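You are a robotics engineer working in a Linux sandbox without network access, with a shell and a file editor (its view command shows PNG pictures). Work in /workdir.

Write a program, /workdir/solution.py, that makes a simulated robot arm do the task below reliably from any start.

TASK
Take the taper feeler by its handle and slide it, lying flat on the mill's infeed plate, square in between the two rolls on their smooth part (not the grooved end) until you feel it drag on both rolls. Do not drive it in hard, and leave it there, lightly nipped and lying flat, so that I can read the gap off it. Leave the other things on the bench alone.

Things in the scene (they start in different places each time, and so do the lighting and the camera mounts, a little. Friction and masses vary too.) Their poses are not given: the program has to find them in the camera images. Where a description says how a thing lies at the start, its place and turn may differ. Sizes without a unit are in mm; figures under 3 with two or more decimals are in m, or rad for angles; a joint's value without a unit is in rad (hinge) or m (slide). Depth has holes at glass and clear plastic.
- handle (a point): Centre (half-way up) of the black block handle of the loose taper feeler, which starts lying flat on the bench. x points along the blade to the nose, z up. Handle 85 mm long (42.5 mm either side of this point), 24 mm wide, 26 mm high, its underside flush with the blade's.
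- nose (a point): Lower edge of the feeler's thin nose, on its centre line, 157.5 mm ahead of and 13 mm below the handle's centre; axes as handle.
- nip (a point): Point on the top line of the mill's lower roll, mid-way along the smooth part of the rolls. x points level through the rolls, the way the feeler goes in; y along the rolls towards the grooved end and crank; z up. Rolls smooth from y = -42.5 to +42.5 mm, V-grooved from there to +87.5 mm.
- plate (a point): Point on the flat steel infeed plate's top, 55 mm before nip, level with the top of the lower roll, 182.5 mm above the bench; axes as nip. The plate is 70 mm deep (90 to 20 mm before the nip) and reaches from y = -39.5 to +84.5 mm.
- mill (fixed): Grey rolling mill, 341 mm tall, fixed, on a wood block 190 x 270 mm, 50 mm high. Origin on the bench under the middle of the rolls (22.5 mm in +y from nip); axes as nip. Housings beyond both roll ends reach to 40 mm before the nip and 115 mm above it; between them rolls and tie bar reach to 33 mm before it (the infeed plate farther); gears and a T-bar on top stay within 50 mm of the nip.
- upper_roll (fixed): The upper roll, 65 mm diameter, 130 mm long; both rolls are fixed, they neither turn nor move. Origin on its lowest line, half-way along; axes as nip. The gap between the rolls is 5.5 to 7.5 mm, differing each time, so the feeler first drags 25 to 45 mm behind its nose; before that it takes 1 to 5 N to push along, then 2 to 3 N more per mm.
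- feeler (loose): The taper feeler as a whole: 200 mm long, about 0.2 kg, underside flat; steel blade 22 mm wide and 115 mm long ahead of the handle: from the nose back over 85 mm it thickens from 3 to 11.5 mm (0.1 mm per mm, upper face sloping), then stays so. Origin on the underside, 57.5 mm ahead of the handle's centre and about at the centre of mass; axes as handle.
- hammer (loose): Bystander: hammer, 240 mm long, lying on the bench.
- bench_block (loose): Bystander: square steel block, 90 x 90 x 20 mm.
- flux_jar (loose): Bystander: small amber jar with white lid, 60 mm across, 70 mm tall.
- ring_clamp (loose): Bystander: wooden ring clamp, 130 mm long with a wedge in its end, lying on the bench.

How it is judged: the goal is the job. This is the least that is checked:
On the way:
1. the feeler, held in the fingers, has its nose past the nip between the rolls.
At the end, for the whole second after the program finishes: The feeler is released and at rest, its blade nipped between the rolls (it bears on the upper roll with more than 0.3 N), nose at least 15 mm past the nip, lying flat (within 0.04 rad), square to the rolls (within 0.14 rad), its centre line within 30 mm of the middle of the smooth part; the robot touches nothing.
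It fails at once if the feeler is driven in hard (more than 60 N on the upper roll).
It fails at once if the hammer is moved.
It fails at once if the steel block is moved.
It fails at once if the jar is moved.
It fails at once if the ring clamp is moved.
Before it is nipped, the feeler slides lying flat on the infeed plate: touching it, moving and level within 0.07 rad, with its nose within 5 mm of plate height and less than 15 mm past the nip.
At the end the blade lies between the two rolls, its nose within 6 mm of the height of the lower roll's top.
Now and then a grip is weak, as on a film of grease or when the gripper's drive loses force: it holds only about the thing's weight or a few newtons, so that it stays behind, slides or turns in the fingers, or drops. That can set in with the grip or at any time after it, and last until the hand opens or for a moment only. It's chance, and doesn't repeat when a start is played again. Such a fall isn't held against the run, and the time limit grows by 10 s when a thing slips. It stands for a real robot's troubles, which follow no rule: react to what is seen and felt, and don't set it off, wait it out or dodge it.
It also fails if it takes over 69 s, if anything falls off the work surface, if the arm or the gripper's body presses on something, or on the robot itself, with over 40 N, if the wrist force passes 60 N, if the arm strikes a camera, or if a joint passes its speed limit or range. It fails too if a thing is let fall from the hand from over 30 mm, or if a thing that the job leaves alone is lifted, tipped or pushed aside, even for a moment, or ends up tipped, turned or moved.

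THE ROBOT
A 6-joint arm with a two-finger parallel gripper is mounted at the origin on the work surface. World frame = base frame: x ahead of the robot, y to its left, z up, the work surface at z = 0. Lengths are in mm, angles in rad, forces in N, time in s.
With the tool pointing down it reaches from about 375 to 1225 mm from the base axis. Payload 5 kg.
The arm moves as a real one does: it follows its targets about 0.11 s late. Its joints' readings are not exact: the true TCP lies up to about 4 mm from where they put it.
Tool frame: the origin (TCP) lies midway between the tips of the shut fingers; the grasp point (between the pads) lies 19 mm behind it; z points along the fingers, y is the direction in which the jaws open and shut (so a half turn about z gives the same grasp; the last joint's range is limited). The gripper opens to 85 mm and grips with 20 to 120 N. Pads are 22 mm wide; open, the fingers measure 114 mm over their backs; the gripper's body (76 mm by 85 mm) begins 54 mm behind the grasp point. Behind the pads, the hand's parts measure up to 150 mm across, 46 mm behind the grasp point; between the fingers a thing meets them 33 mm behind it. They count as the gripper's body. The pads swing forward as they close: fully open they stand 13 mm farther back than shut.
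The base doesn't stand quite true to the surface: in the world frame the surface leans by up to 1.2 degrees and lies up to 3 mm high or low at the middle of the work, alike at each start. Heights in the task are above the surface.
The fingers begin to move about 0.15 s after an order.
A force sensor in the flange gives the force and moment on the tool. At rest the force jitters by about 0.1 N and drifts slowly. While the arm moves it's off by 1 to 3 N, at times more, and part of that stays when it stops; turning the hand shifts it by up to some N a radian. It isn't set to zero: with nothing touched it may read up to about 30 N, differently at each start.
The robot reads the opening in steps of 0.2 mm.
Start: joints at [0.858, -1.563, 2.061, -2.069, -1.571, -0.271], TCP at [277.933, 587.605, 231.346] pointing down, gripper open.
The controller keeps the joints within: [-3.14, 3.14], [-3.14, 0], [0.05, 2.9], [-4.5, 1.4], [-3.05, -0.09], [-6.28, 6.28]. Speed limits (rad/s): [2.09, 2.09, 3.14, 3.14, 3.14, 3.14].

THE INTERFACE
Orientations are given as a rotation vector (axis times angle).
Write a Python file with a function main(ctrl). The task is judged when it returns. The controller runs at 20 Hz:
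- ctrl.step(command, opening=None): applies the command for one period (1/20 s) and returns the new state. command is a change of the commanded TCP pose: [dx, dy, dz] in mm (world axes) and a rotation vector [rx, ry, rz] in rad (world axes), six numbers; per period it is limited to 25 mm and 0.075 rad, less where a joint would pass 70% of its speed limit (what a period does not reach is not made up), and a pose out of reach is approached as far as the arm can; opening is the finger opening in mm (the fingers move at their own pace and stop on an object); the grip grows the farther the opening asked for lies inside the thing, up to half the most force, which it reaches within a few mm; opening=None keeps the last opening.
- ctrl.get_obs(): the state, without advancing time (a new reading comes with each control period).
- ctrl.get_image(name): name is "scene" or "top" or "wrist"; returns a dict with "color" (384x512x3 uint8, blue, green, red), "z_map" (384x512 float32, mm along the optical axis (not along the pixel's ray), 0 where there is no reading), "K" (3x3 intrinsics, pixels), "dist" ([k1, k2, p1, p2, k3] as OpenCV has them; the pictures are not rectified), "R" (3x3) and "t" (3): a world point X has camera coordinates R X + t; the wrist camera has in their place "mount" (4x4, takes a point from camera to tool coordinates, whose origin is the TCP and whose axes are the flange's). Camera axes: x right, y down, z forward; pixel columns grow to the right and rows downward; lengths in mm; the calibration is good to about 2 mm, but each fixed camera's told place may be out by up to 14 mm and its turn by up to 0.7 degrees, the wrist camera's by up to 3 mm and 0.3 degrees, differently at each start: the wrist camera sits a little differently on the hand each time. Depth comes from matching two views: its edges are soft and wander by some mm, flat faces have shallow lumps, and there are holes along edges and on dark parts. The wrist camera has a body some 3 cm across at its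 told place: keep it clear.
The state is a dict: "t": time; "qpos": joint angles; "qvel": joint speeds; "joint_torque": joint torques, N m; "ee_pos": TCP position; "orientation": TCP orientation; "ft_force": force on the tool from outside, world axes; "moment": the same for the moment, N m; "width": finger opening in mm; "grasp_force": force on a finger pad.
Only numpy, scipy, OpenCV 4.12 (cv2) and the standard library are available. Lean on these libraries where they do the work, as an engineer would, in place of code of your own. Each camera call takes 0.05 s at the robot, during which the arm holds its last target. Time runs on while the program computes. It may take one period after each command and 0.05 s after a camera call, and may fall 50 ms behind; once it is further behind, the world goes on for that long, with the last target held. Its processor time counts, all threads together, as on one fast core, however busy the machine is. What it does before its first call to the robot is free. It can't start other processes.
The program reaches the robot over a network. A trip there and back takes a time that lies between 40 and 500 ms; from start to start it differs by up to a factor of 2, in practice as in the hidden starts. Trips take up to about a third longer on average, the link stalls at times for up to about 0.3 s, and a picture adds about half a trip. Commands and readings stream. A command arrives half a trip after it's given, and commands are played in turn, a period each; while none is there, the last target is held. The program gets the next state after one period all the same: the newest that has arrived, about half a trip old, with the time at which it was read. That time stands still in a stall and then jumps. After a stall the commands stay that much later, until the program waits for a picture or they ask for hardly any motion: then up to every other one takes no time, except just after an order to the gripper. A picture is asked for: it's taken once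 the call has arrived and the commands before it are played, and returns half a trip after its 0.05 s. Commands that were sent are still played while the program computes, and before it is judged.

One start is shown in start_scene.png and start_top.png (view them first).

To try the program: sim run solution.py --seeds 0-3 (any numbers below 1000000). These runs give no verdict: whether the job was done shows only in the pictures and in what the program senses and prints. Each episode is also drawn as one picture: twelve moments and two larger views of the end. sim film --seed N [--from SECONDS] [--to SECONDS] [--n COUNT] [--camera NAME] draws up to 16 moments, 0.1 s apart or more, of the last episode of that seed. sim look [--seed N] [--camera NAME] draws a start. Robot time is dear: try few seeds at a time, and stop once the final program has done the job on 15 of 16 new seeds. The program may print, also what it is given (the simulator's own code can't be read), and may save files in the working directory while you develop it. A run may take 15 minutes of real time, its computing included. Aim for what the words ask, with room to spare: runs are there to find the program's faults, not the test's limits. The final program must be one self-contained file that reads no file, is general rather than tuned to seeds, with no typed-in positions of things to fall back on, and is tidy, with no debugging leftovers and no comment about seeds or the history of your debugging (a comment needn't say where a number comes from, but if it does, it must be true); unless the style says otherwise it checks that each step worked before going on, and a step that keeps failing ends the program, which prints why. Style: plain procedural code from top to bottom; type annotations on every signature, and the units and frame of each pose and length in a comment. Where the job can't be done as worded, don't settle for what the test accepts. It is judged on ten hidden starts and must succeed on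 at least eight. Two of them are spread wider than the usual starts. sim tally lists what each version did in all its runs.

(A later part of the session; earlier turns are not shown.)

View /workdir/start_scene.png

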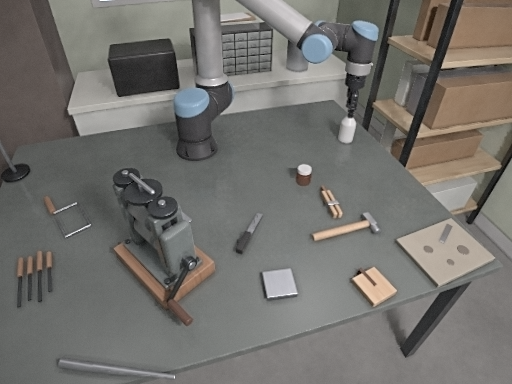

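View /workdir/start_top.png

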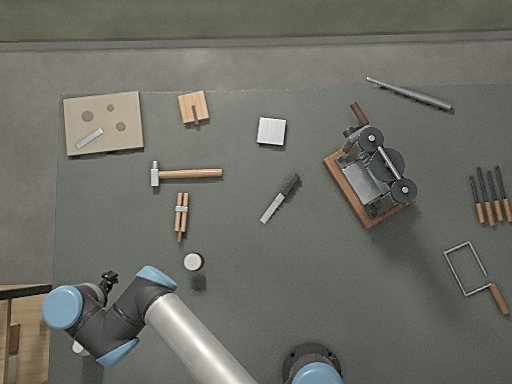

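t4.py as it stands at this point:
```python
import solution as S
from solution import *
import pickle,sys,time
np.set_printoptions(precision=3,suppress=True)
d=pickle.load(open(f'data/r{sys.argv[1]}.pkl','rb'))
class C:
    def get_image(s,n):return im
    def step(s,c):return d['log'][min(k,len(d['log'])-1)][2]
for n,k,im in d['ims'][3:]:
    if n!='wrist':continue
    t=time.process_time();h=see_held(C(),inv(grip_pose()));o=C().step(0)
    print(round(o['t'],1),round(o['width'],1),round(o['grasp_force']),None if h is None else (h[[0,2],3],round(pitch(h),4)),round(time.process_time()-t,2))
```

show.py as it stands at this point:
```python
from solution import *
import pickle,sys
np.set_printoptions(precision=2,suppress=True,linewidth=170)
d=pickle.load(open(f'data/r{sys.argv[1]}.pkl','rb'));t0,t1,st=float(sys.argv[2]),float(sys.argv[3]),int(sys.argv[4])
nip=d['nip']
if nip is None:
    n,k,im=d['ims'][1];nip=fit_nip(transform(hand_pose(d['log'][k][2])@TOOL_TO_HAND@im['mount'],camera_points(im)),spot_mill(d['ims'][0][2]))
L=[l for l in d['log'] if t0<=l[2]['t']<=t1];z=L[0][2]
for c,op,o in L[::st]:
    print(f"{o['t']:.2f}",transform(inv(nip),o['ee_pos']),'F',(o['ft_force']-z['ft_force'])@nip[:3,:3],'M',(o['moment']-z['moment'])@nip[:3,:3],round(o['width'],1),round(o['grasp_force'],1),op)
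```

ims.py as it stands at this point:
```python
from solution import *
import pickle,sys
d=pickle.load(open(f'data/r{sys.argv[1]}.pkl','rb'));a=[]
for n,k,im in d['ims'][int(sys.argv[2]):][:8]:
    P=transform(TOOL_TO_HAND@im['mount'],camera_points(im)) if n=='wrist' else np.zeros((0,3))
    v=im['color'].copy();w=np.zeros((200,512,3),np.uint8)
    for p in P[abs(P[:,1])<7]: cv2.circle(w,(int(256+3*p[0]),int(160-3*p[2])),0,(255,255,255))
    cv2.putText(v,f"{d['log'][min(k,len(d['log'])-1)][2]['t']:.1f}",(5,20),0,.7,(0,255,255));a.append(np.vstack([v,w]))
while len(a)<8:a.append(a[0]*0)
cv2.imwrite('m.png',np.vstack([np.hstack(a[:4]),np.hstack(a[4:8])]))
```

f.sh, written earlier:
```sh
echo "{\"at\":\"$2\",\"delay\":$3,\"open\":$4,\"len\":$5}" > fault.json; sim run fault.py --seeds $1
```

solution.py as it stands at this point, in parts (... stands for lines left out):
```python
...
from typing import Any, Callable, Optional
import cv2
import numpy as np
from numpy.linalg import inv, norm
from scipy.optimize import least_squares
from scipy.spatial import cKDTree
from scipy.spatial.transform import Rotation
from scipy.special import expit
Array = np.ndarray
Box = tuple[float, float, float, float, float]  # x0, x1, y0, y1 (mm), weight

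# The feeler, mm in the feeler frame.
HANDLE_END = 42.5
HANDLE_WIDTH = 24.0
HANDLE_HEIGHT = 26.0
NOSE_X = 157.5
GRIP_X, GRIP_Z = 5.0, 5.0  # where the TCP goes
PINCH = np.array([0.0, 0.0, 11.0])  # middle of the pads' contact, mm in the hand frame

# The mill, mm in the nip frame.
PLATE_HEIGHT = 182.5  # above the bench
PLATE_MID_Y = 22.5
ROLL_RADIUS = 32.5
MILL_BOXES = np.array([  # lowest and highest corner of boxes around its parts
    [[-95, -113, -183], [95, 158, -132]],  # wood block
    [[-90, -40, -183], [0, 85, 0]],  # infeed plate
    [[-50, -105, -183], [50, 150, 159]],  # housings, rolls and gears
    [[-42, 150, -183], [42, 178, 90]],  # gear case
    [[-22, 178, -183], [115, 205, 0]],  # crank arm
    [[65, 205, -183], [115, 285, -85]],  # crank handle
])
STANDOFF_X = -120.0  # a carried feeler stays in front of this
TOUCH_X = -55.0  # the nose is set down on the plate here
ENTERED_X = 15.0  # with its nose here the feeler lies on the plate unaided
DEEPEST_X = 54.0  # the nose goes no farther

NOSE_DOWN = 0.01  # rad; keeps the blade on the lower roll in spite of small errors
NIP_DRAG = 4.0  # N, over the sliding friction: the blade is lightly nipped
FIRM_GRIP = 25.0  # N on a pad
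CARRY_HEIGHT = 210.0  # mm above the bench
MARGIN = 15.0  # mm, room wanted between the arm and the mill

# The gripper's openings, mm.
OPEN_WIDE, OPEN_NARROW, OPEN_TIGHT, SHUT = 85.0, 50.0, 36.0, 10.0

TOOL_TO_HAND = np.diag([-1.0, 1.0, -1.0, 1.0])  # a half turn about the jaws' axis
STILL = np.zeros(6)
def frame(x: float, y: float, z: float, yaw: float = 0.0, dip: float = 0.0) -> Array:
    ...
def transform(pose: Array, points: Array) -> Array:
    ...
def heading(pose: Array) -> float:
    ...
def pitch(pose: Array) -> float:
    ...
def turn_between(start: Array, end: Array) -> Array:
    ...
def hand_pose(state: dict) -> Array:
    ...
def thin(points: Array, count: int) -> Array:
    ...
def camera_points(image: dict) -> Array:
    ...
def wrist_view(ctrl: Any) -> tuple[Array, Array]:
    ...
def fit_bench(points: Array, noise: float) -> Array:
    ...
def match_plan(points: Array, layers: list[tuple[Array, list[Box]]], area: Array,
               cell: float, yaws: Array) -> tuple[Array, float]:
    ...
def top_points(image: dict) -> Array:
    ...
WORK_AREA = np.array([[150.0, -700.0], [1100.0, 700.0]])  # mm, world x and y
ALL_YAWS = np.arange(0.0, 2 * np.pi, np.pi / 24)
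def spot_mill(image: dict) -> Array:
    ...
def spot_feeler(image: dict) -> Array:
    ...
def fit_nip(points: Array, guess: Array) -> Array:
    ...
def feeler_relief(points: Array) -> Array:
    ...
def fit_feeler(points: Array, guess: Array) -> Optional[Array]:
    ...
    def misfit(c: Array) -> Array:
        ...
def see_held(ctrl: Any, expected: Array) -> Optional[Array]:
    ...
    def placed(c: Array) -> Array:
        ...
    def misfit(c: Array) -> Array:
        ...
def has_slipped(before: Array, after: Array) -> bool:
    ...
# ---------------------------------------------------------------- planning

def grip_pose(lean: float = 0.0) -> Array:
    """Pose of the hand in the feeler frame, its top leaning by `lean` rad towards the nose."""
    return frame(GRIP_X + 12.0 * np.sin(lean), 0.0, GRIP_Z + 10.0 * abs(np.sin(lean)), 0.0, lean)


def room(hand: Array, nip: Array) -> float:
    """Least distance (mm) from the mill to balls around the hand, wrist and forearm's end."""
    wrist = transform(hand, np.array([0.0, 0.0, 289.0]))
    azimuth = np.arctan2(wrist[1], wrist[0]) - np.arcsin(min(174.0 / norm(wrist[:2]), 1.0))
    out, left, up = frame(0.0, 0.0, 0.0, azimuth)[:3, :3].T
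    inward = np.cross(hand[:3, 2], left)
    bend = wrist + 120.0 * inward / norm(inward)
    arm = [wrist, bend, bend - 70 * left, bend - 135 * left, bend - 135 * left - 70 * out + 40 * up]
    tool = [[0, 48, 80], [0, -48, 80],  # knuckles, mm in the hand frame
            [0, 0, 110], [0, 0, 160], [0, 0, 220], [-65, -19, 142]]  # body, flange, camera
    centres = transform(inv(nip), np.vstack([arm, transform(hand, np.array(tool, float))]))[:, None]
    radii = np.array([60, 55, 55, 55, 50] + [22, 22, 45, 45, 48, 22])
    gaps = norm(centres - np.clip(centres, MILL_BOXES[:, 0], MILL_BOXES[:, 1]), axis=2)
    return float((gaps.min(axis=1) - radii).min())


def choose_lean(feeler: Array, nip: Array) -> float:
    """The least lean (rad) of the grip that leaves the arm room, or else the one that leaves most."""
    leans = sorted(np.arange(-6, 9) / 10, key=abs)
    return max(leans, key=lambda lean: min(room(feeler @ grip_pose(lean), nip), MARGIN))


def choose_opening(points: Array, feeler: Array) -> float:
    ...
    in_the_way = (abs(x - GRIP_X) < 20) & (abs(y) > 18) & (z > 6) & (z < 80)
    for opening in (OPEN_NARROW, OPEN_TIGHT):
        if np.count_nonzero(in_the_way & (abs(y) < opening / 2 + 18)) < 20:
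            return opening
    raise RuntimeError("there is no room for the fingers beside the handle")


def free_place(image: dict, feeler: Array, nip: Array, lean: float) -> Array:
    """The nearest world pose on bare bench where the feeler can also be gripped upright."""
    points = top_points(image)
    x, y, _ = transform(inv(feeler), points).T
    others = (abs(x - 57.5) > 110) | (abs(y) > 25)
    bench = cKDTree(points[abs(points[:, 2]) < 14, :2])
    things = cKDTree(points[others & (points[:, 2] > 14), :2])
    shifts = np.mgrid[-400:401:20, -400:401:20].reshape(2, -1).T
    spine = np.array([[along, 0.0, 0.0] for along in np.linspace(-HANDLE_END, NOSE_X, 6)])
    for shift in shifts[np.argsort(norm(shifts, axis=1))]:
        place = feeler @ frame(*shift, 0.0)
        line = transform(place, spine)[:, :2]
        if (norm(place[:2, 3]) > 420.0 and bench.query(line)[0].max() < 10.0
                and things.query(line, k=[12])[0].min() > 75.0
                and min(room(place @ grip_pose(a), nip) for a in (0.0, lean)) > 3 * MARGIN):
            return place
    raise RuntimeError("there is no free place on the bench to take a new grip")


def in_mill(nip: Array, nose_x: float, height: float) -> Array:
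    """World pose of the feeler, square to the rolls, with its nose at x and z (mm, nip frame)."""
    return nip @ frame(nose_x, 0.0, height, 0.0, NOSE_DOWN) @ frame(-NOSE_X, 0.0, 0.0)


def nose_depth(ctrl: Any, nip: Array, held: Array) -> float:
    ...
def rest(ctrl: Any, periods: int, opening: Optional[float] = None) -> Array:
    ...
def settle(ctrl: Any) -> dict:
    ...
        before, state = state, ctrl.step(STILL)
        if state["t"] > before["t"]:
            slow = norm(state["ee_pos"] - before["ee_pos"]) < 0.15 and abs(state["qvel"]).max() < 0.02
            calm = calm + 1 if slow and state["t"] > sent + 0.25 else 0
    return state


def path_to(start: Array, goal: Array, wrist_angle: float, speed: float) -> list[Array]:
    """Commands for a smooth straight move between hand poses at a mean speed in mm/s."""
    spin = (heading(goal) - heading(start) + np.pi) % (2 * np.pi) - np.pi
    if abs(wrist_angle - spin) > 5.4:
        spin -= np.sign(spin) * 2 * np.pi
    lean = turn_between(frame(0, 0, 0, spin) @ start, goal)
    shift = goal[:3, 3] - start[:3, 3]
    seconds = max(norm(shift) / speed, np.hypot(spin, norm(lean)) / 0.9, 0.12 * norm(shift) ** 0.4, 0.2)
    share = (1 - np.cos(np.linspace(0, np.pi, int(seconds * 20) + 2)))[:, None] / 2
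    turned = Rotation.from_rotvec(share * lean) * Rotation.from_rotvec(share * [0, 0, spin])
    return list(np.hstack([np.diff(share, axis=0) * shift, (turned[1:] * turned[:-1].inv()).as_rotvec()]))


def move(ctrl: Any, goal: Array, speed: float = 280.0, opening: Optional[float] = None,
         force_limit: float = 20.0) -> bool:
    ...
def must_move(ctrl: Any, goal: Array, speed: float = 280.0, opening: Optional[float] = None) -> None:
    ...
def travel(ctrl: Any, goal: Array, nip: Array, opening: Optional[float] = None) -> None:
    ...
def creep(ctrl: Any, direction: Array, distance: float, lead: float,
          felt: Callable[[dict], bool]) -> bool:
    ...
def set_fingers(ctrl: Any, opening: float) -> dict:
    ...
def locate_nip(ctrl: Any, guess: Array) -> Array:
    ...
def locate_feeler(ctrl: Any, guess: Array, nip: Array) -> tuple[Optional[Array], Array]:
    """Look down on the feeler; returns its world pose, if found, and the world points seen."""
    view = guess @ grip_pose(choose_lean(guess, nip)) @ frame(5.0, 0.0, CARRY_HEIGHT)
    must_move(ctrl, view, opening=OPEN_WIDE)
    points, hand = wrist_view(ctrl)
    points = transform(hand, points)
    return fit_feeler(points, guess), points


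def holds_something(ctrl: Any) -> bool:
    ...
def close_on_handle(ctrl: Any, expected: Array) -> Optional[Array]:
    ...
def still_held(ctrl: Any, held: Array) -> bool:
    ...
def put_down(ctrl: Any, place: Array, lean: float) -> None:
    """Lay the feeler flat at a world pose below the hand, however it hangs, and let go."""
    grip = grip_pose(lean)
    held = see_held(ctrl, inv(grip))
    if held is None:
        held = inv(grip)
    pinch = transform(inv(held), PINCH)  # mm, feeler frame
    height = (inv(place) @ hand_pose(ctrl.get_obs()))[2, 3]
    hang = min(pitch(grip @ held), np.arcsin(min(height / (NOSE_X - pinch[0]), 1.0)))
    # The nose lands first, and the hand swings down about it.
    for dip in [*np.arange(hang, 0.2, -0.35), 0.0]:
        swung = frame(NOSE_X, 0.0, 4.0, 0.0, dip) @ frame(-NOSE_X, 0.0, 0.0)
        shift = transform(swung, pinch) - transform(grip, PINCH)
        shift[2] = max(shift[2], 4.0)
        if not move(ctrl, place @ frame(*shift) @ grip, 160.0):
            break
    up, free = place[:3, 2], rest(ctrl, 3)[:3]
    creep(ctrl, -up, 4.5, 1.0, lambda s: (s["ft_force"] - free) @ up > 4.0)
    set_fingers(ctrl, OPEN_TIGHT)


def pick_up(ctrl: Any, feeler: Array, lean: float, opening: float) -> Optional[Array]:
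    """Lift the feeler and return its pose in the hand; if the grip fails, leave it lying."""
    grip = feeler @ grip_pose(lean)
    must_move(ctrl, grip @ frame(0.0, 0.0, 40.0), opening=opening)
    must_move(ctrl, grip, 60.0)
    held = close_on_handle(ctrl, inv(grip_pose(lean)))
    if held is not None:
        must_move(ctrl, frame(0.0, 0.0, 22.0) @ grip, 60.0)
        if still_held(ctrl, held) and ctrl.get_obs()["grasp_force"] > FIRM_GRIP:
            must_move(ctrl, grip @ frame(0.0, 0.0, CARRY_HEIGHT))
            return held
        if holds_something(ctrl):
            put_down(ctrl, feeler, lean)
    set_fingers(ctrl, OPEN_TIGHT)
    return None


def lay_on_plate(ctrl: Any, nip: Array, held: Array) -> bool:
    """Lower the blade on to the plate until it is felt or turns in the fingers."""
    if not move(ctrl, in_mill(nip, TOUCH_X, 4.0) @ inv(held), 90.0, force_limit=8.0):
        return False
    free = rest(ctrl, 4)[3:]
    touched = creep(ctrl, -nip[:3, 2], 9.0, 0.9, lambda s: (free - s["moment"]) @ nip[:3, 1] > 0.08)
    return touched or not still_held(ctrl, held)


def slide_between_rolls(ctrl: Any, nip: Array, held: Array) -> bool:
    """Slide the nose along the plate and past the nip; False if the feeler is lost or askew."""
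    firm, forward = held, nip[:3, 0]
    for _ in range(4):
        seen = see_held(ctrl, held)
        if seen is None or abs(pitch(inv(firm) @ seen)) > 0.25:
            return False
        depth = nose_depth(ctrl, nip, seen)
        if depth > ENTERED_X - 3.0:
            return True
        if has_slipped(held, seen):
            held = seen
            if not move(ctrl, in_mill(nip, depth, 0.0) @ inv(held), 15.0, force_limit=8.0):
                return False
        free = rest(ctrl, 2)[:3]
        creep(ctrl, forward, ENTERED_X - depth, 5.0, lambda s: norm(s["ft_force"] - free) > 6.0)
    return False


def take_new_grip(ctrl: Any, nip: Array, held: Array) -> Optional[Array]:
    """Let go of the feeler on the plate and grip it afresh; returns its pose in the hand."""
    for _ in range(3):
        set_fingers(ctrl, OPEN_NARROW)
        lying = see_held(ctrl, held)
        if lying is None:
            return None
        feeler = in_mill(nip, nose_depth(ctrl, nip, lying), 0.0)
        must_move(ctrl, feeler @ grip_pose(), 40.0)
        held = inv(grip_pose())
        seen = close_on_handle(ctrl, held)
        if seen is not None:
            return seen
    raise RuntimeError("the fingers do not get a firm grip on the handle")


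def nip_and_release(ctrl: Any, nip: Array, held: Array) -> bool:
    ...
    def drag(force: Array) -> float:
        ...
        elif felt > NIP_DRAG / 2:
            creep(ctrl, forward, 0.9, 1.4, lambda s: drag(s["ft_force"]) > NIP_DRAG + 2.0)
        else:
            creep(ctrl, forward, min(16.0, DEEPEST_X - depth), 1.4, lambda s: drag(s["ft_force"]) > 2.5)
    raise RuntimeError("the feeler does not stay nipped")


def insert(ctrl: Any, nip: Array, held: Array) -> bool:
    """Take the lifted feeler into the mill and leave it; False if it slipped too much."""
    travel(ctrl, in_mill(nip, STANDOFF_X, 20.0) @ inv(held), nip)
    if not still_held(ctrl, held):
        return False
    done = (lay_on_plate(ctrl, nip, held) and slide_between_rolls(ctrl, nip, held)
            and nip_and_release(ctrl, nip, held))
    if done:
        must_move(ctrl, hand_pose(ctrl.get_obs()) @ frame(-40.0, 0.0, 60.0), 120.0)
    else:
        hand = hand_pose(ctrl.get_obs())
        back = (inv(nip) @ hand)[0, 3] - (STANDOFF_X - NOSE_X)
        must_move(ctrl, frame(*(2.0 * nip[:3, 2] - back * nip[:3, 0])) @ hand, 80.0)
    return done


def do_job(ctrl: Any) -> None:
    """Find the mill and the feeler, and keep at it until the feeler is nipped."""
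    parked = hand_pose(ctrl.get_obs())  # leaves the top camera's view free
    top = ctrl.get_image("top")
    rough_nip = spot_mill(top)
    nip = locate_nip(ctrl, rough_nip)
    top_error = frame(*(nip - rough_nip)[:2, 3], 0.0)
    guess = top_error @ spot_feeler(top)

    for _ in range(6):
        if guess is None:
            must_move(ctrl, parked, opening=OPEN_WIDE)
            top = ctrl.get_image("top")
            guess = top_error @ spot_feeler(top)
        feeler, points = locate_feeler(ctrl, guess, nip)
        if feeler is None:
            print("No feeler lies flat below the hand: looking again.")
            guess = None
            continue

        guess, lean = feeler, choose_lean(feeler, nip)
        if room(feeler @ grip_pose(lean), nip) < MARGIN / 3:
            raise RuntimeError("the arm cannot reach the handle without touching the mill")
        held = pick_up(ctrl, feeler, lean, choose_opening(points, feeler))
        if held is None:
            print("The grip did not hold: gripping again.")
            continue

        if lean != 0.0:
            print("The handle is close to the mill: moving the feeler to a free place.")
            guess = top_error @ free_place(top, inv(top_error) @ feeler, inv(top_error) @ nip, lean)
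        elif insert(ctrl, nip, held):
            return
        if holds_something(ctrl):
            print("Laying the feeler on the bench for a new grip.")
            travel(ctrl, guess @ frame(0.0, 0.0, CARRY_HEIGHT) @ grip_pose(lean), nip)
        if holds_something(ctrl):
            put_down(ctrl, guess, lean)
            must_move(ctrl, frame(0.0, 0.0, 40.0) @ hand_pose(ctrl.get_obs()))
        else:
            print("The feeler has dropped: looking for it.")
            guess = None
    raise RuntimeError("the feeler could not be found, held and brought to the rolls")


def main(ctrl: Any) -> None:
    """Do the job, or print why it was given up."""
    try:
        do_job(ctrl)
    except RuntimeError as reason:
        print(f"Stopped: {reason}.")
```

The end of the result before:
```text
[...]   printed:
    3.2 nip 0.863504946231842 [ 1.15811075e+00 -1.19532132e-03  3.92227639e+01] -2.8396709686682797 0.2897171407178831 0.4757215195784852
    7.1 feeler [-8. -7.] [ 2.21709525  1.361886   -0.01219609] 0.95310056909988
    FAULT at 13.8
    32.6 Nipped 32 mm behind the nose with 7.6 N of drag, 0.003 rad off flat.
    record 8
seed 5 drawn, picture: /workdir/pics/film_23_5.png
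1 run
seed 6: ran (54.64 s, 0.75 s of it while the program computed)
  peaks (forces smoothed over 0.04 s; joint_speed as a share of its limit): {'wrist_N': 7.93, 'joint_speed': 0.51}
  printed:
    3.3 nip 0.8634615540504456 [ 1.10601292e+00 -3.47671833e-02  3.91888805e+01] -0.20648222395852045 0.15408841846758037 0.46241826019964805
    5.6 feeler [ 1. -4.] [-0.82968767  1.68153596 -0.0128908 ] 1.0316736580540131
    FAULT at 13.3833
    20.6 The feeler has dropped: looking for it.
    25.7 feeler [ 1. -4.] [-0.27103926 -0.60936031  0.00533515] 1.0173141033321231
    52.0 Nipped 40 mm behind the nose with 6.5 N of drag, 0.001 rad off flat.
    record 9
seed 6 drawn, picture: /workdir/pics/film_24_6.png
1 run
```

```bash
cd /workdir; python3 t4.py 8; sim film --seed 6 --from 13.2 --to 14.8 --n 12 --camera scene; python3 show.py 9 13 27 8 | cut -c1-100
```

```text
10.7 22.9 59 (array([-4.943, -5.779]), -0.0029) 0.18
11.8 22.9 59 (array([-5.003, -5.826]), 0.0047) 0.33
16.5 23.8 15 (array([-5.033, -5.54 ]), 0.0028) 0.38
20.1 23.8 16 (array([-4.699, -5.551]), -0.007) 0.33
25.3 23.8 15 (array([-4.783, -5.578]), -0.0043) 0.34
26.0 23.8 15 (array([-4.89 , -5.577]), -0.0044) 0.32
30.5 23.8 15 (array([-4.829, -5.58 ]), -0.0014) 0.32
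31.7 23.8 15 (array([-4.771, -5.493]), -0.0079) 0.33
32.6 50.0 0 (array([-5.351, -7.16 ]), -0.0158) 0.33
picture: /workdir/pics/part_1_6.png
nip 0.8634615540504456 [ 1.11 -0.03 39.19] -0.2064822241560762 0.15408841840130094 0.46241825313232
13.04 [-272.44   -0.02   27.43] F [0. 0. 0.] M [0. 0. 0.] 22.6 58.8 None
13.73 [-269.75    0.01   26.82] F [0.01 0.4  2.4 ] M [ 0.   -0.04 -0.02] 25.3 0.0 26
14.13 [-226.38    0.22   16.34] F [ 0.43 -0.67  3.21] M [-0.01 -0.18 -0.02] 15.1 0.0 None
14.53 [-207.36    0.15   11.65] F [ 0.19 -0.38  2.98] M [-0.01 -0.14 -0.  ] 10.0 0.0 None
14.93 [-207.33    0.16   11.66] F [ 0.16 -0.38  3.06] M [ 0.01 -0.14 -0.01] 10.0 0.0 None
15.33 [-207.33    0.16   10.76] F [ 0.51 -0.22  3.11] M [ 0.01 -0.15 -0.03] 10.0 0.0 None
15.73 [-207.33    0.16    9.66] F [-0.13  0.19  3.2 ] M [ 0.02 -0.14 -0.  ] 10.0 0.0 None
16.13 [-207.33    0.16    8.52] F [ 0.4  -0.16  3.15] M [ 0.01 -0.14 -0.02] 10.0 0.0 None
16.53 [-207.33    0.16    7.39] F [ 0.86 -0.02  3.4 ] M [ 0.02 -0.15 -0.03] 10.0 0.0 None
16.93 [-207.33    0.16    6.27] F [ 0.79 -0.01  3.08] M [ 0.   -0.16 -0.03] 10.0 0.0 None
17.33 [-207.33    0.16    5.38] F [0.41 0.05 2.75] M [ 0.   -0.14 -0.01] 10.0 0.0 None
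17.73 [-207.33    0.16    4.43] F [ 0.54 -0.03  2.49] M [ 0.   -0.13 -0.02] 10.0 0.0 None
18.13 [-207.34    0.16    3.33] F [ 0.45 -0.1   2.67] M [-0.01 -0.14 -0.02] 10.0 0.0 None
18.53 [-207.34    0.16    2.66] F [ 0.35 -0.1   3.21] M [ 0.   -0.14 -0.02] 10.0 0.0 None
19.52 [-208.05    0.18    2.69] F [ 0.79 -0.34  3.19] M [-0.01 -0.21 -0.02] 10.0 0.0 None
19.93 [-240.06    0.21    3.59] F [ 0.4  -0.2   2.17] M [-0.01 -0.15 -0.02] 10.0 0.0 None
20.32 [-275.75    0.15    4.61] F [ 0.05 -0.42  2.55] M [-0.01 -0.07 -0.04] 10.0 0.0 None
20.73 [-277.5     0.16    4.66] F [ 1.07 -0.4   2.88] M [ 0.   -0.16 -0.04] 10.0 0.0 85.0
21.12 [-309.74   -4.05    7.47] F [2.23 0.84 2.62] M [ 0.03 -0.29 -0.04] 43.3 0.0 85.0
21.52 [-440.29  -21.28   19.  ] F [0.31 1.51 3.59] M [ 0.01 -0.19 -0.16] 85.0 0.0 85.0
21.93 [-604.11  -43.52   33.53] F [-0.89  2.31  3.75] M [ 0.   -0.1  -0.33] 85.0 0.0 85.0
22.32 [-711.    -58.45   42.83] F [-0.53  0.68  2.91] M [-0.   -0.03 -0.43] 85.0 0.0 None
23.28 [-723.98  -60.31   43.91] F [1.65 2.19 2.08] M [ 0.01 -0.15 -0.44] 85.0 0.0 85.0
23.68 [-710.    -57.83   43.45] F [0.45 1.9  3.29] M [-0.02 -0.01 -0.44] 85.0 0.0 85.0
24.08 [-602.97  -38.76   39.96] F [0.06 2.96 2.86] M [ 0.01 -0.07 -0.34] 85.0 0.0 85.0
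24.48 [-438.91   -9.92   34.47] F [1.03 1.44 1.24] M [-0.   -0.18 -0.2 ] 85.0 0.0 85.0
24.88 [-303.2    13.35   29.82] F [1.58 0.95 2.29] M [ 0.02 -0.26 -0.1 ] 85.0 0.0 85.0
25.28 [-262.95   20.09   28.43] F [0.2  0.24 3.35] M [ 0.01 -0.14 -0.05] 85.0 0.0 None
25.98 [-262.82   20.15   28.22] F [0.14 0.24 3.74] M [-0.01 -0.13 -0.06] 85.0 0.0 50.0
26.38 [-264.28   19.74  -29.25] F [-0.17  0.09  1.36] M [ 0.01 -0.15 -0.07] 50.0 0.0 50.0
26.77 [-267.05   17.78 -123.43] F [0.33 0.71 3.22] M [ 0.02 -0.13 -0.05] 50.0 0.0 None
```

```bash
cd /workdir; python3 - <<'E'
s=open('solution.py').read()
s=s.replace("""90.0, force_limit=8.0):
        return False
    free""","""90.0, force_limit=8.0):
        return False
    if not holds_something(ctrl):
        return False
    free""")
open('solution.py','w').write(s)
E
sed -i "s/        if s.on and cfg.*//" fault.py; sh f.sh 7 insert 10 24.0 9999; python3 t4.py 10
```

View /workdir/pics/part_1_6.png

```text
seed 7: ran (54.53 s, 1.45 s of it while the program computed)
  peaks (forces smoothed over 0.04 s; joint_speed as a share of its limit): {'wrist_N': 7.55, 'joint_speed': 0.42}
  printed:
    3.5 nip 0.8670192360877991 [1.03045596e+00 1.06419115e-02 3.81617765e+01] 0.35246261337541895 0.2542923862860391 0.46886396177023926
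    6.2 feeler [ 1. -1.] [-1.02911125  1.09010796 -0.00973818] 0.9971603059201147
    FAULT at 12.8333
    14.4 Laying the feeler on the bench for a new grip.
    23.5 feeler [-71. -46.] [-14.36241221   0.15467427   0.40373354] 4.539700920718779
    23.5 No feeler lies flat below the hand: looking again.
    30.2 feeler [40. -7.] [-15.12998722   0.39668095  -0.02759533] 2.6961158634068805
    30.2 No feeler lies flat below the hand: looking again.
    37.8 feeler [34.  2.] [-1.35645171e+01 -1.12888826e+00 -4.64883934e-03] 3.0806438850956517
    37.8 No feeler lies flat below the hand: looking again.
    45.5 feeler [37.  2.] [-1.48276610e+01 -1.47187606e+00 -3.74279431e-03] 2.9158451428244208
    45.5 No feeler lies flat below the hand: looking again.
    53.1 feeler [40. -7.] [-14.83187681   0.35481614  -0.02778685] 2.8065250978674046
    53.1 No feeler lies flat below the hand: looking again.
    53.1 Stopped: the feeler could not be found, held and brought to the rolls.
    record 10
seed 7 drawn, picture: /workdir/pics/film_25_7.png
1 run
9.7 22.6 60 (array([-5.922, -5.935]), -0.0052) 0.16
10.9 22.6 59 (array([-5.931, -5.927]), 0.0002) 0.27
14.4 24.0 0 None 0.2
16.6 24.0 0 None 0.22
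23.5 85.0 0 None 0.22
30.2 85.0 0 None 0.24
37.8 85.0 0 None 0.27
45.5 85.0 0 None 0.22
53.1 85.0 0 None 0.25
```

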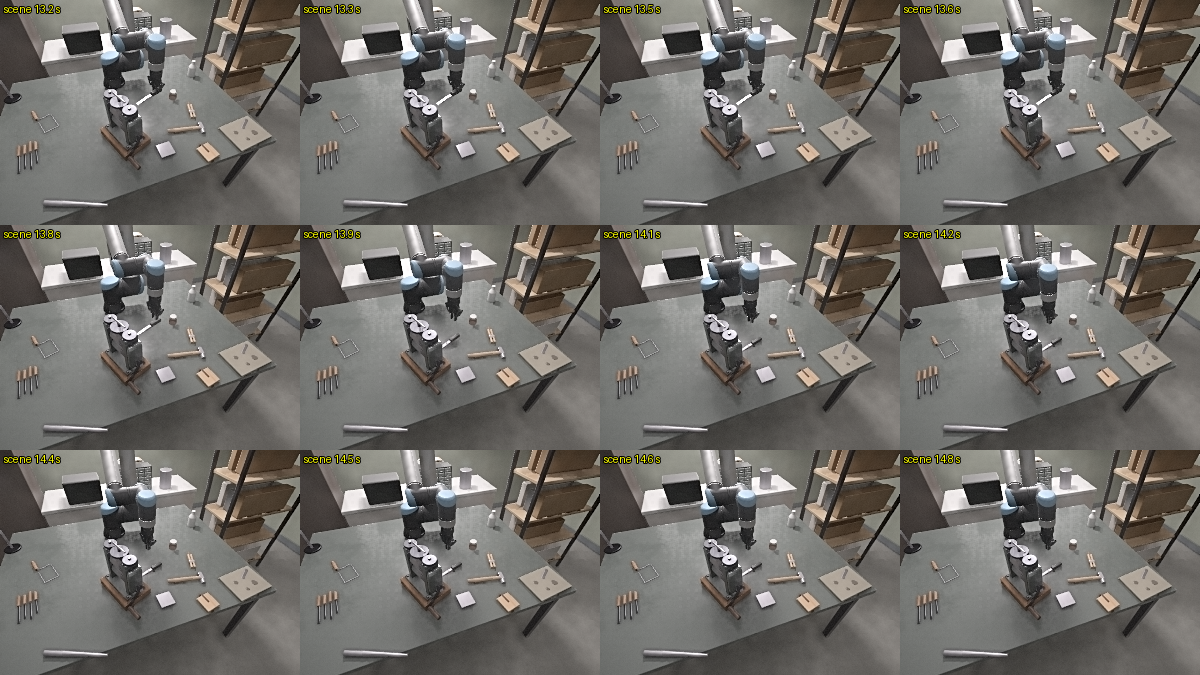

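```bash
cd /workdir; sim film --seed 7 --from 12.9 --to 14.2 --n 12 --camera scene; python3 ims.py 10 5
```

View /workdir/m.png

View /workdir/pics/part_2_7.png

```text
picture: /workdir/pics/part_2_7.png
```

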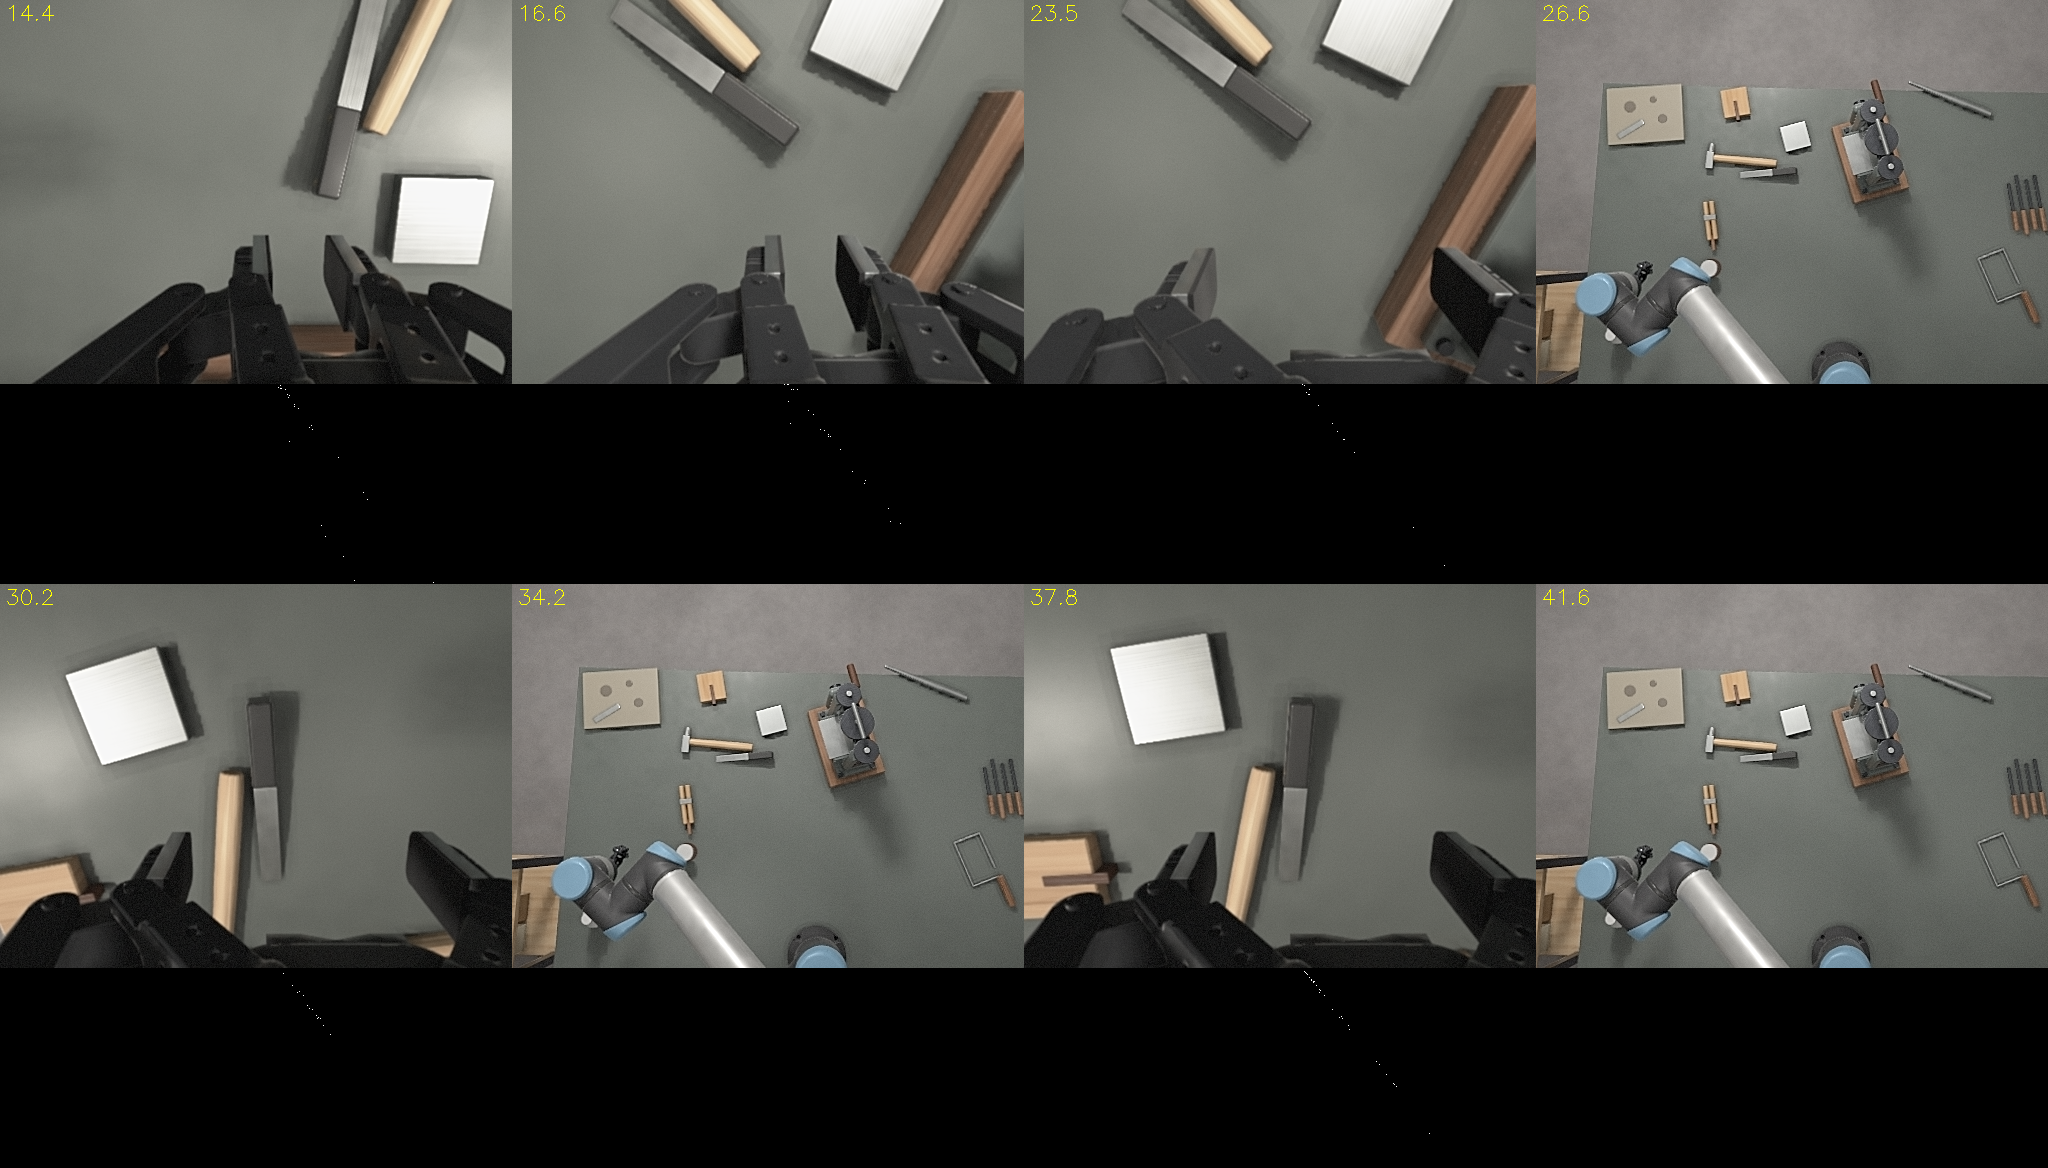

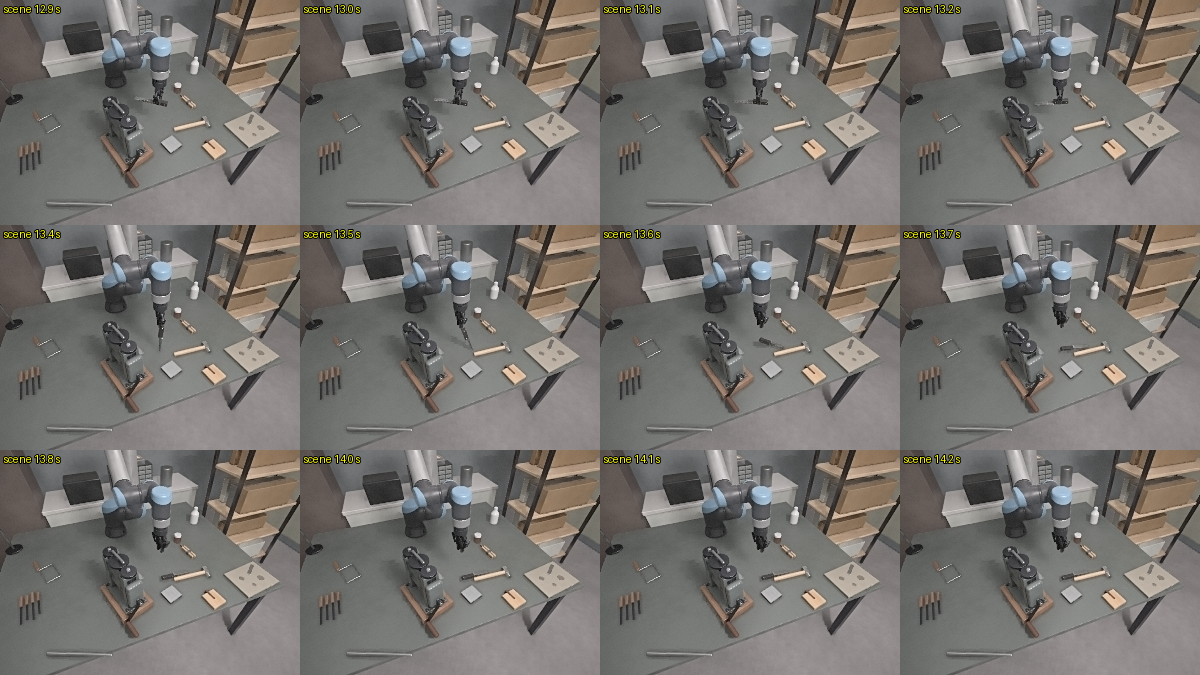

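```bash
cd /workdir; python3 - <<'E'
s=open('solution.py').read()
def between(a,b,new):
    global s
    i=s.index(a);j=s.index(b,i);s=s[:i]+new+s[j:]
def rep(a,b):
    global s
    assert a in s,a
    s=s.replace(a,b)
rep("CARRY_HEIGHT = 210.0  # mm above the bench","LOW = 90.0  # mm above the bench: clears the loose things\nHIGH = 210.0  # mm above the bench: clears the plate, and a hanging feeler clears the bench")
s=s.replace("CARRY_HEIGHT","HIGH")
import re
s=re.sub(r'    print\("(nip|feeler)".*\n','',s)
rep("NOSE_X = 157.5\n","NOSE_X = 157.5\nSPINE = np.array([[x, 0.0, 0.0] for x in np.linspace(-HANDLE_END, NOSE_X, 7)])\n")
rep('def room(hand','''def mill_distance(points: Array, nip: Array) -> Array:
    """Distance (mm) of each world point from the boxes around the mill."""
    local = transform(inv(nip), points)[:, None]
    return norm(local - np.clip(local, MILL_BOXES[:, 0], MILL_BOXES[:, 1]), axis=2).min(axis=1)


def room(hand''')
between("    centres = transform(inv(nip), np.vstack","def choose_lean",'''    centres = np.vstack([arm, transform(hand, np.array(tool, float))])
    radii = [60, 55, 55, 55, 50] + [22, 22, 45, 45, 48, 22]
    return float((mill_distance(centres, nip) - radii).min())


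''')
between("def free_place","def in_mill",'''def map_bench(points: Array, feeler: Array) -> tuple[cKDTree, cKDTree]:
    """World x and y (mm) of bare bench and of other things than the feeler, from top points."""
    x, y, _ = transform(inv(feeler), points).T
    on_feeler = (abs(x - 57.5) < 115) & (abs(y) < 30) & (points[:, 2] < 40)
    return (cKDTree(points[on_feeler | (abs(points[:, 2]) < 14), :2]),
            cKDTree(points[~on_feeler & (points[:, 2] > 14), :2]))


def is_bare(place: Array, bench_map: tuple[cKDTree, cKDTree]) -> bool:
    """Whether the feeler, and the fingers at its handle, have bare bench at a world pose."""
    bare, things = bench_map
    line = transform(place, SPINE)[:-1, :2]
    wanted = np.where(SPINE[:-1, 0] < HANDLE_END, 60.0, 45.0)
    # A few stray points are depth noise, hence the distance to the twelfth.
    return bool(bare.query(line)[0].max() < 10.0 and (things.query(line, k=[12])[0][:, 0] > wanted).all())


def free_place(feeler: Array, lean: float, nip: Array, bench_map: tuple[cKDTree, cKDTree]) -> Array:
    """The nearest world pose on bare bench where the feeler can also be gripped upright."""
    shifts = np.mgrid[-400:401:20, -400:401:20].reshape(2, -1).T
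    for shift in shifts[np.argsort(norm(shifts, axis=1))]:
        place = feeler @ frame(*shift, 0.0)
        if (norm(place[:2, 3]) > 420.0 and is_bare(place, bench_map)
                and min(room(place @ grip_pose(a), nip) for a in (0.0, lean)) > 3 * MARGIN):
            return place
    raise RuntimeError("there is no free place on the bench to take a new grip")


''')
between("def path_to","def creep",'''def path_to(start: Array, goal: Array, wrist_angle: float, speed: float) -> Array:
    """World poses of the hand, one a period, along a smooth straight move at `speed` mm/s."""
    spin = (heading(goal) - heading(start) + np.pi) % (2 * np.pi) - np.pi
    if abs(wrist_angle - spin) > 5.4:  # the last joint would near its limit
        spin -= np.sign(spin) * 2 * np.pi
    tilt = turn_between(frame(0.0, 0.0, 0.0, spin) @ start, goal)
    shift = goal[:3, 3] - start[:3, 3]
    seconds = max(norm(shift) / speed, np.hypot(spin, norm(tilt)) / 0.9, 0.12 * norm(shift) ** 0.4, 0.2)
    share = (1 - np.cos(np.linspace(0, np.pi, int(seconds * 20) + 2)))[:, None] / 2
    turn = Rotation.from_rotvec(share * tilt) * Rotation.from_rotvec(share * [0.0, 0.0, spin])
    poses = np.tile(start, (len(share), 1, 1))
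    poses[:, :3, :3] = turn.as_matrix() @ start[:3, :3]
    poses[:, :3, 3] += share * shift
    return poses


def move(ctrl: Any, *waypoints: Array, speed: float = 280.0, opening: Optional[float] = None,
         force_limit: float = 20.0) -> bool:
    """Move the hand through world poses; False if it met something or did not arrive."""
    state, goal = ctrl.get_obs(), waypoints[-1]
    for _ in range(3):
        hand, free = hand_pose(state), state["ft_force"]
        for waypoint in waypoints:
            for pose in path_to(hand, waypoint, ctrl.get_obs()["qpos"][5], speed)[1:]:
                state = ctrl.step(np.r_[pose[:3, 3] - hand[:3, 3], turn_between(hand, pose)], opening)
                hand = pose
                if norm(state["ft_force"] - free) > force_limit:
                    settle(ctrl)
                    return False
        state = settle(ctrl)
        hand = hand_pose(state)
        if norm(hand[:3, 3] - goal[:3, 3]) < 1.0 and norm(turn_between(hand, goal)) < 0.005:
            return True
        waypoints = (goal,)
    return False


def must_move(ctrl: Any, *waypoints: Array, speed: float = 280.0, opening: Optional[float] = None) -> None:
    """Move the hand through world poses over a way that has to be free."""
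    if not move(ctrl, *waypoints, speed=speed, opening=opening):
        raise RuntimeError("the arm met something on its way or cannot reach")


def at_height(hand: Array, height: float, nip: Array) -> Array:
    """The hand's world pose moved up or down until it holds the feeler `height` mm above the bench."""
    rise = height + GRIP_Z - PLATE_HEIGHT - (inv(nip) @ hand)[2, 3]
    return frame(*(rise * nip[:3, 2])) @ hand


def high_way(start: Array, goal: Array, nip: Array) -> list[Array]:
    """World poses of the hand that lead high up and round the front of the mill to above the goal."""
    ends = [at_height(hand, HIGH, nip) for hand in (start, goal)]
    detours = []
    for end in ends:
        x, y, _ = (inv(nip) @ end)[:3, 3]
        back = x - (STANDOFF_X - NOSE_X)
        if back > 40.0 and abs(y - PLATE_MID_Y) > 150.0:
            detours.append(frame(*(-back * nip[:3, 0])) @ end)
    return [ends[0], *detours, ends[1]]


def carry(ctrl: Any, goal: Array, held: Array, nip: Array) -> None:
    """Carry the feeler to above a world pose of the hand, low down if the mill allows."""
    state = ctrl.get_obs()
    way = [at_height(hand, LOW, nip) for hand in (hand_pose(state), goal)]
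    for hand in path_to(*way, state["qpos"][5], 280.0)[::3]:
        if room(hand, nip) < MARGIN or mill_distance(transform(hand @ held, SPINE), nip).min() < 30.0:
            way = high_way(hand_pose(state), goal, nip)
            break
    must_move(ctrl, *way)


''')
s=s.replace("grip, 60.0)","grip, speed=60.0)").replace("@ grip, 160.0)","@ grip, speed=160.0)").replace("inv(held), 15.0,","inv(held), speed=15.0,").replace("grip_pose(), 40.0)","grip_pose(), speed=40.0)")
rep("""            must_move(ctrl, grip @ frame(0.0, 0.0, HIGH))
""","""            if lean != 0.0:
                must_move(ctrl, grip @ frame(0.0, 0.0, LOW / np.cos(lean)))
""")
between("def lay_on_plate","def slide_between",'''def lay_on_plate(ctrl: Any, nip: Array, held: Array) -> bool:
    """Bring the blade over the plate and lower it until it is felt or turns in the fingers."""
    way = in_mill(nip, STANDOFF_X, 15.0) @ inv(held), in_mill(nip, TOUCH_X, 4.0) @ inv(held)
    if not move(ctrl, *way, force_limit=12.0) or not holds_something(ctrl):
        return False
    if not still_held(ctrl, held):
        return True
    free = rest(ctrl, 4)[3:]
    touched = creep(ctrl, -nip[:3, 2], 9.0, 0.9, lambda s: (free - s["moment"]) @ nip[:3, 1] > 0.08)
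    return touched or not still_held(ctrl, held)


''')
between("def insert","def main",'''def insert(ctrl: Any, nip: Array, held: Array) -> bool:
    """Take the lifted feeler into the mill and leave it; if it slips too much, stay in front."""
    carry(ctrl, in_mill(nip, STANDOFF_X, 0.0) @ inv(held), held, nip)
    if not still_held(ctrl, held):
        return False
    done = (lay_on_plate(ctrl, nip, held) and slide_between_rolls(ctrl, nip, held)
            and nip_and_release(ctrl, nip, held))
    hand = hand_pose(ctrl.get_obs())
    if done:
        must_move(ctrl, hand @ frame(-40.0, 0.0, 60.0))
    else:
        back = (inv(nip) @ hand)[0, 3] - (STANDOFF_X - NOSE_X + GRIP_X)
        must_move(ctrl, frame(*(2.0 * nip[:3, 2] - back * nip[:3, 0])) @ hand, speed=120.0)
    return done


def lay_aside(ctrl: Any, origin: Array, nip: Array, bench_map: tuple[cKDTree, cKDTree]) -> Optional[Array]:
    """Lay the slipped feeler down in front of the mill, or else back at its `origin`.

    Returns its world pose on the bench, or None if it has dropped.
    """
    place = nip @ frame(STANDOFF_X - NOSE_X, 0.0, -PLATE_HEIGHT)
    if holds_something(ctrl) and not is_bare(place, bench_map):
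        place = origin
        must_move(ctrl, *high_way(hand_pose(ctrl.get_obs()), place @ grip_pose(), nip))
    if not holds_something(ctrl):
        return None
    put_down(ctrl, place, 0.0)
    return place


def do_job(ctrl: Any) -> None:
    """Find the mill and the feeler, and keep at it until the feeler is nipped."""
    parked = hand_pose(ctrl.get_obs())  # leaves the top camera's view free
    top = ctrl.get_image("top")
    rough_nip = spot_mill(top)
    nip = locate_nip(ctrl, rough_nip)
    top_error = frame(*(nip - rough_nip)[:2, 3], 0.0)  # corrects what the top camera sees
    guess = top_error @ spot_feeler(top)
    bench_map = map_bench(transform(top_error, top_points(top)), guess)

    for _ in range(6):
        feeler, points = (None, None) if guess is None else locate_feeler(ctrl, guess, nip)
        if feeler is None:
            print("Looking for the feeler from above.")
            must_move(ctrl, at_height(hand_pose(ctrl.get_obs()), HIGH, nip), parked, opening=OPEN_WIDE)
            guess = top_error @ spot_feeler(ctrl.get_image("top"))
            feeler, points = locate_feeler(ctrl, guess, nip)
        if feeler is None:
            raise RuntimeError("the feeler is not to be found lying flat and the right way up")

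        lean = choose_lean(feeler, nip)
        if room(feeler @ grip_pose(lean), nip) < MARGIN / 3:
            raise RuntimeError("the arm cannot reach the handle without touching the mill")
        held = pick_up(ctrl, feeler, lean, choose_opening(points, feeler))
        if held is None:
            print("The grip did not hold: gripping again.")
            guess = feeler
        elif lean != 0.0:
            print("The handle is too near the mill for an upright grip: moving the feeler first.")
            guess = free_place(feeler, lean, nip, bench_map)
            carry(ctrl, guess @ grip_pose(lean), held, nip)
            put_down(ctrl, guess, lean)
        elif insert(ctrl, nip, held):
            return
        else:
            print("The feeler has slipped on the way: starting again from the bench.")
            guess = lay_aside(ctrl, feeler, nip, bench_map)
        if guess is not None:
            must_move(ctrl, frame(0.0, 0.0, 40.0) @ hand_pose(ctrl.get_obs()))
    raise RuntimeError("the feeler keeps slipping")


''')
open('solution.py','w').write(s)
E
python3 -m pyflakes solution.py; sh f.sh 7 insert 14 24.0 9999 ; sh f.sh 8 insert 25 23.9 9999
```

```text
seed 7: ran (54.14 s, 0.53 s of it while the program computed)
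  peaks (forces smoothed over 0.04 s; joint_speed as a share of its limit): {'wrist_N': 7.54, 'joint_speed': 0.51}
  printed:
    FAULT at 11.6
    14.1 The feeler has slipped on the way: starting again from the bench.
    25.4 The grip did not hold: gripping again.
    51.5 Nipped 26 mm behind the nose with 6.7 N of drag, 0.002 rad off flat.
    record 11
seed 7 drawn, picture: /workdir/pics/film_26_7.png
1 run
seed 8: stopped at 19.50 s: the arm or the gripper's body pressed on something with over 40 N (gripper body on feeler_c3) (19.5 s, 0.38 s of it while the program computed)
  peaks (forces smoothed over 0.04 s; joint_speed as a share of its limit): {'wrist_N': 26.31, 'joint_speed': 0.51}
  printed:
    FAULT at 12.775
    15.4 The feeler has slipped on the way: starting again from the bench.
    record 12
seed 8 drawn, picture: /workdir/pics/film_27_8.png
1 run
```

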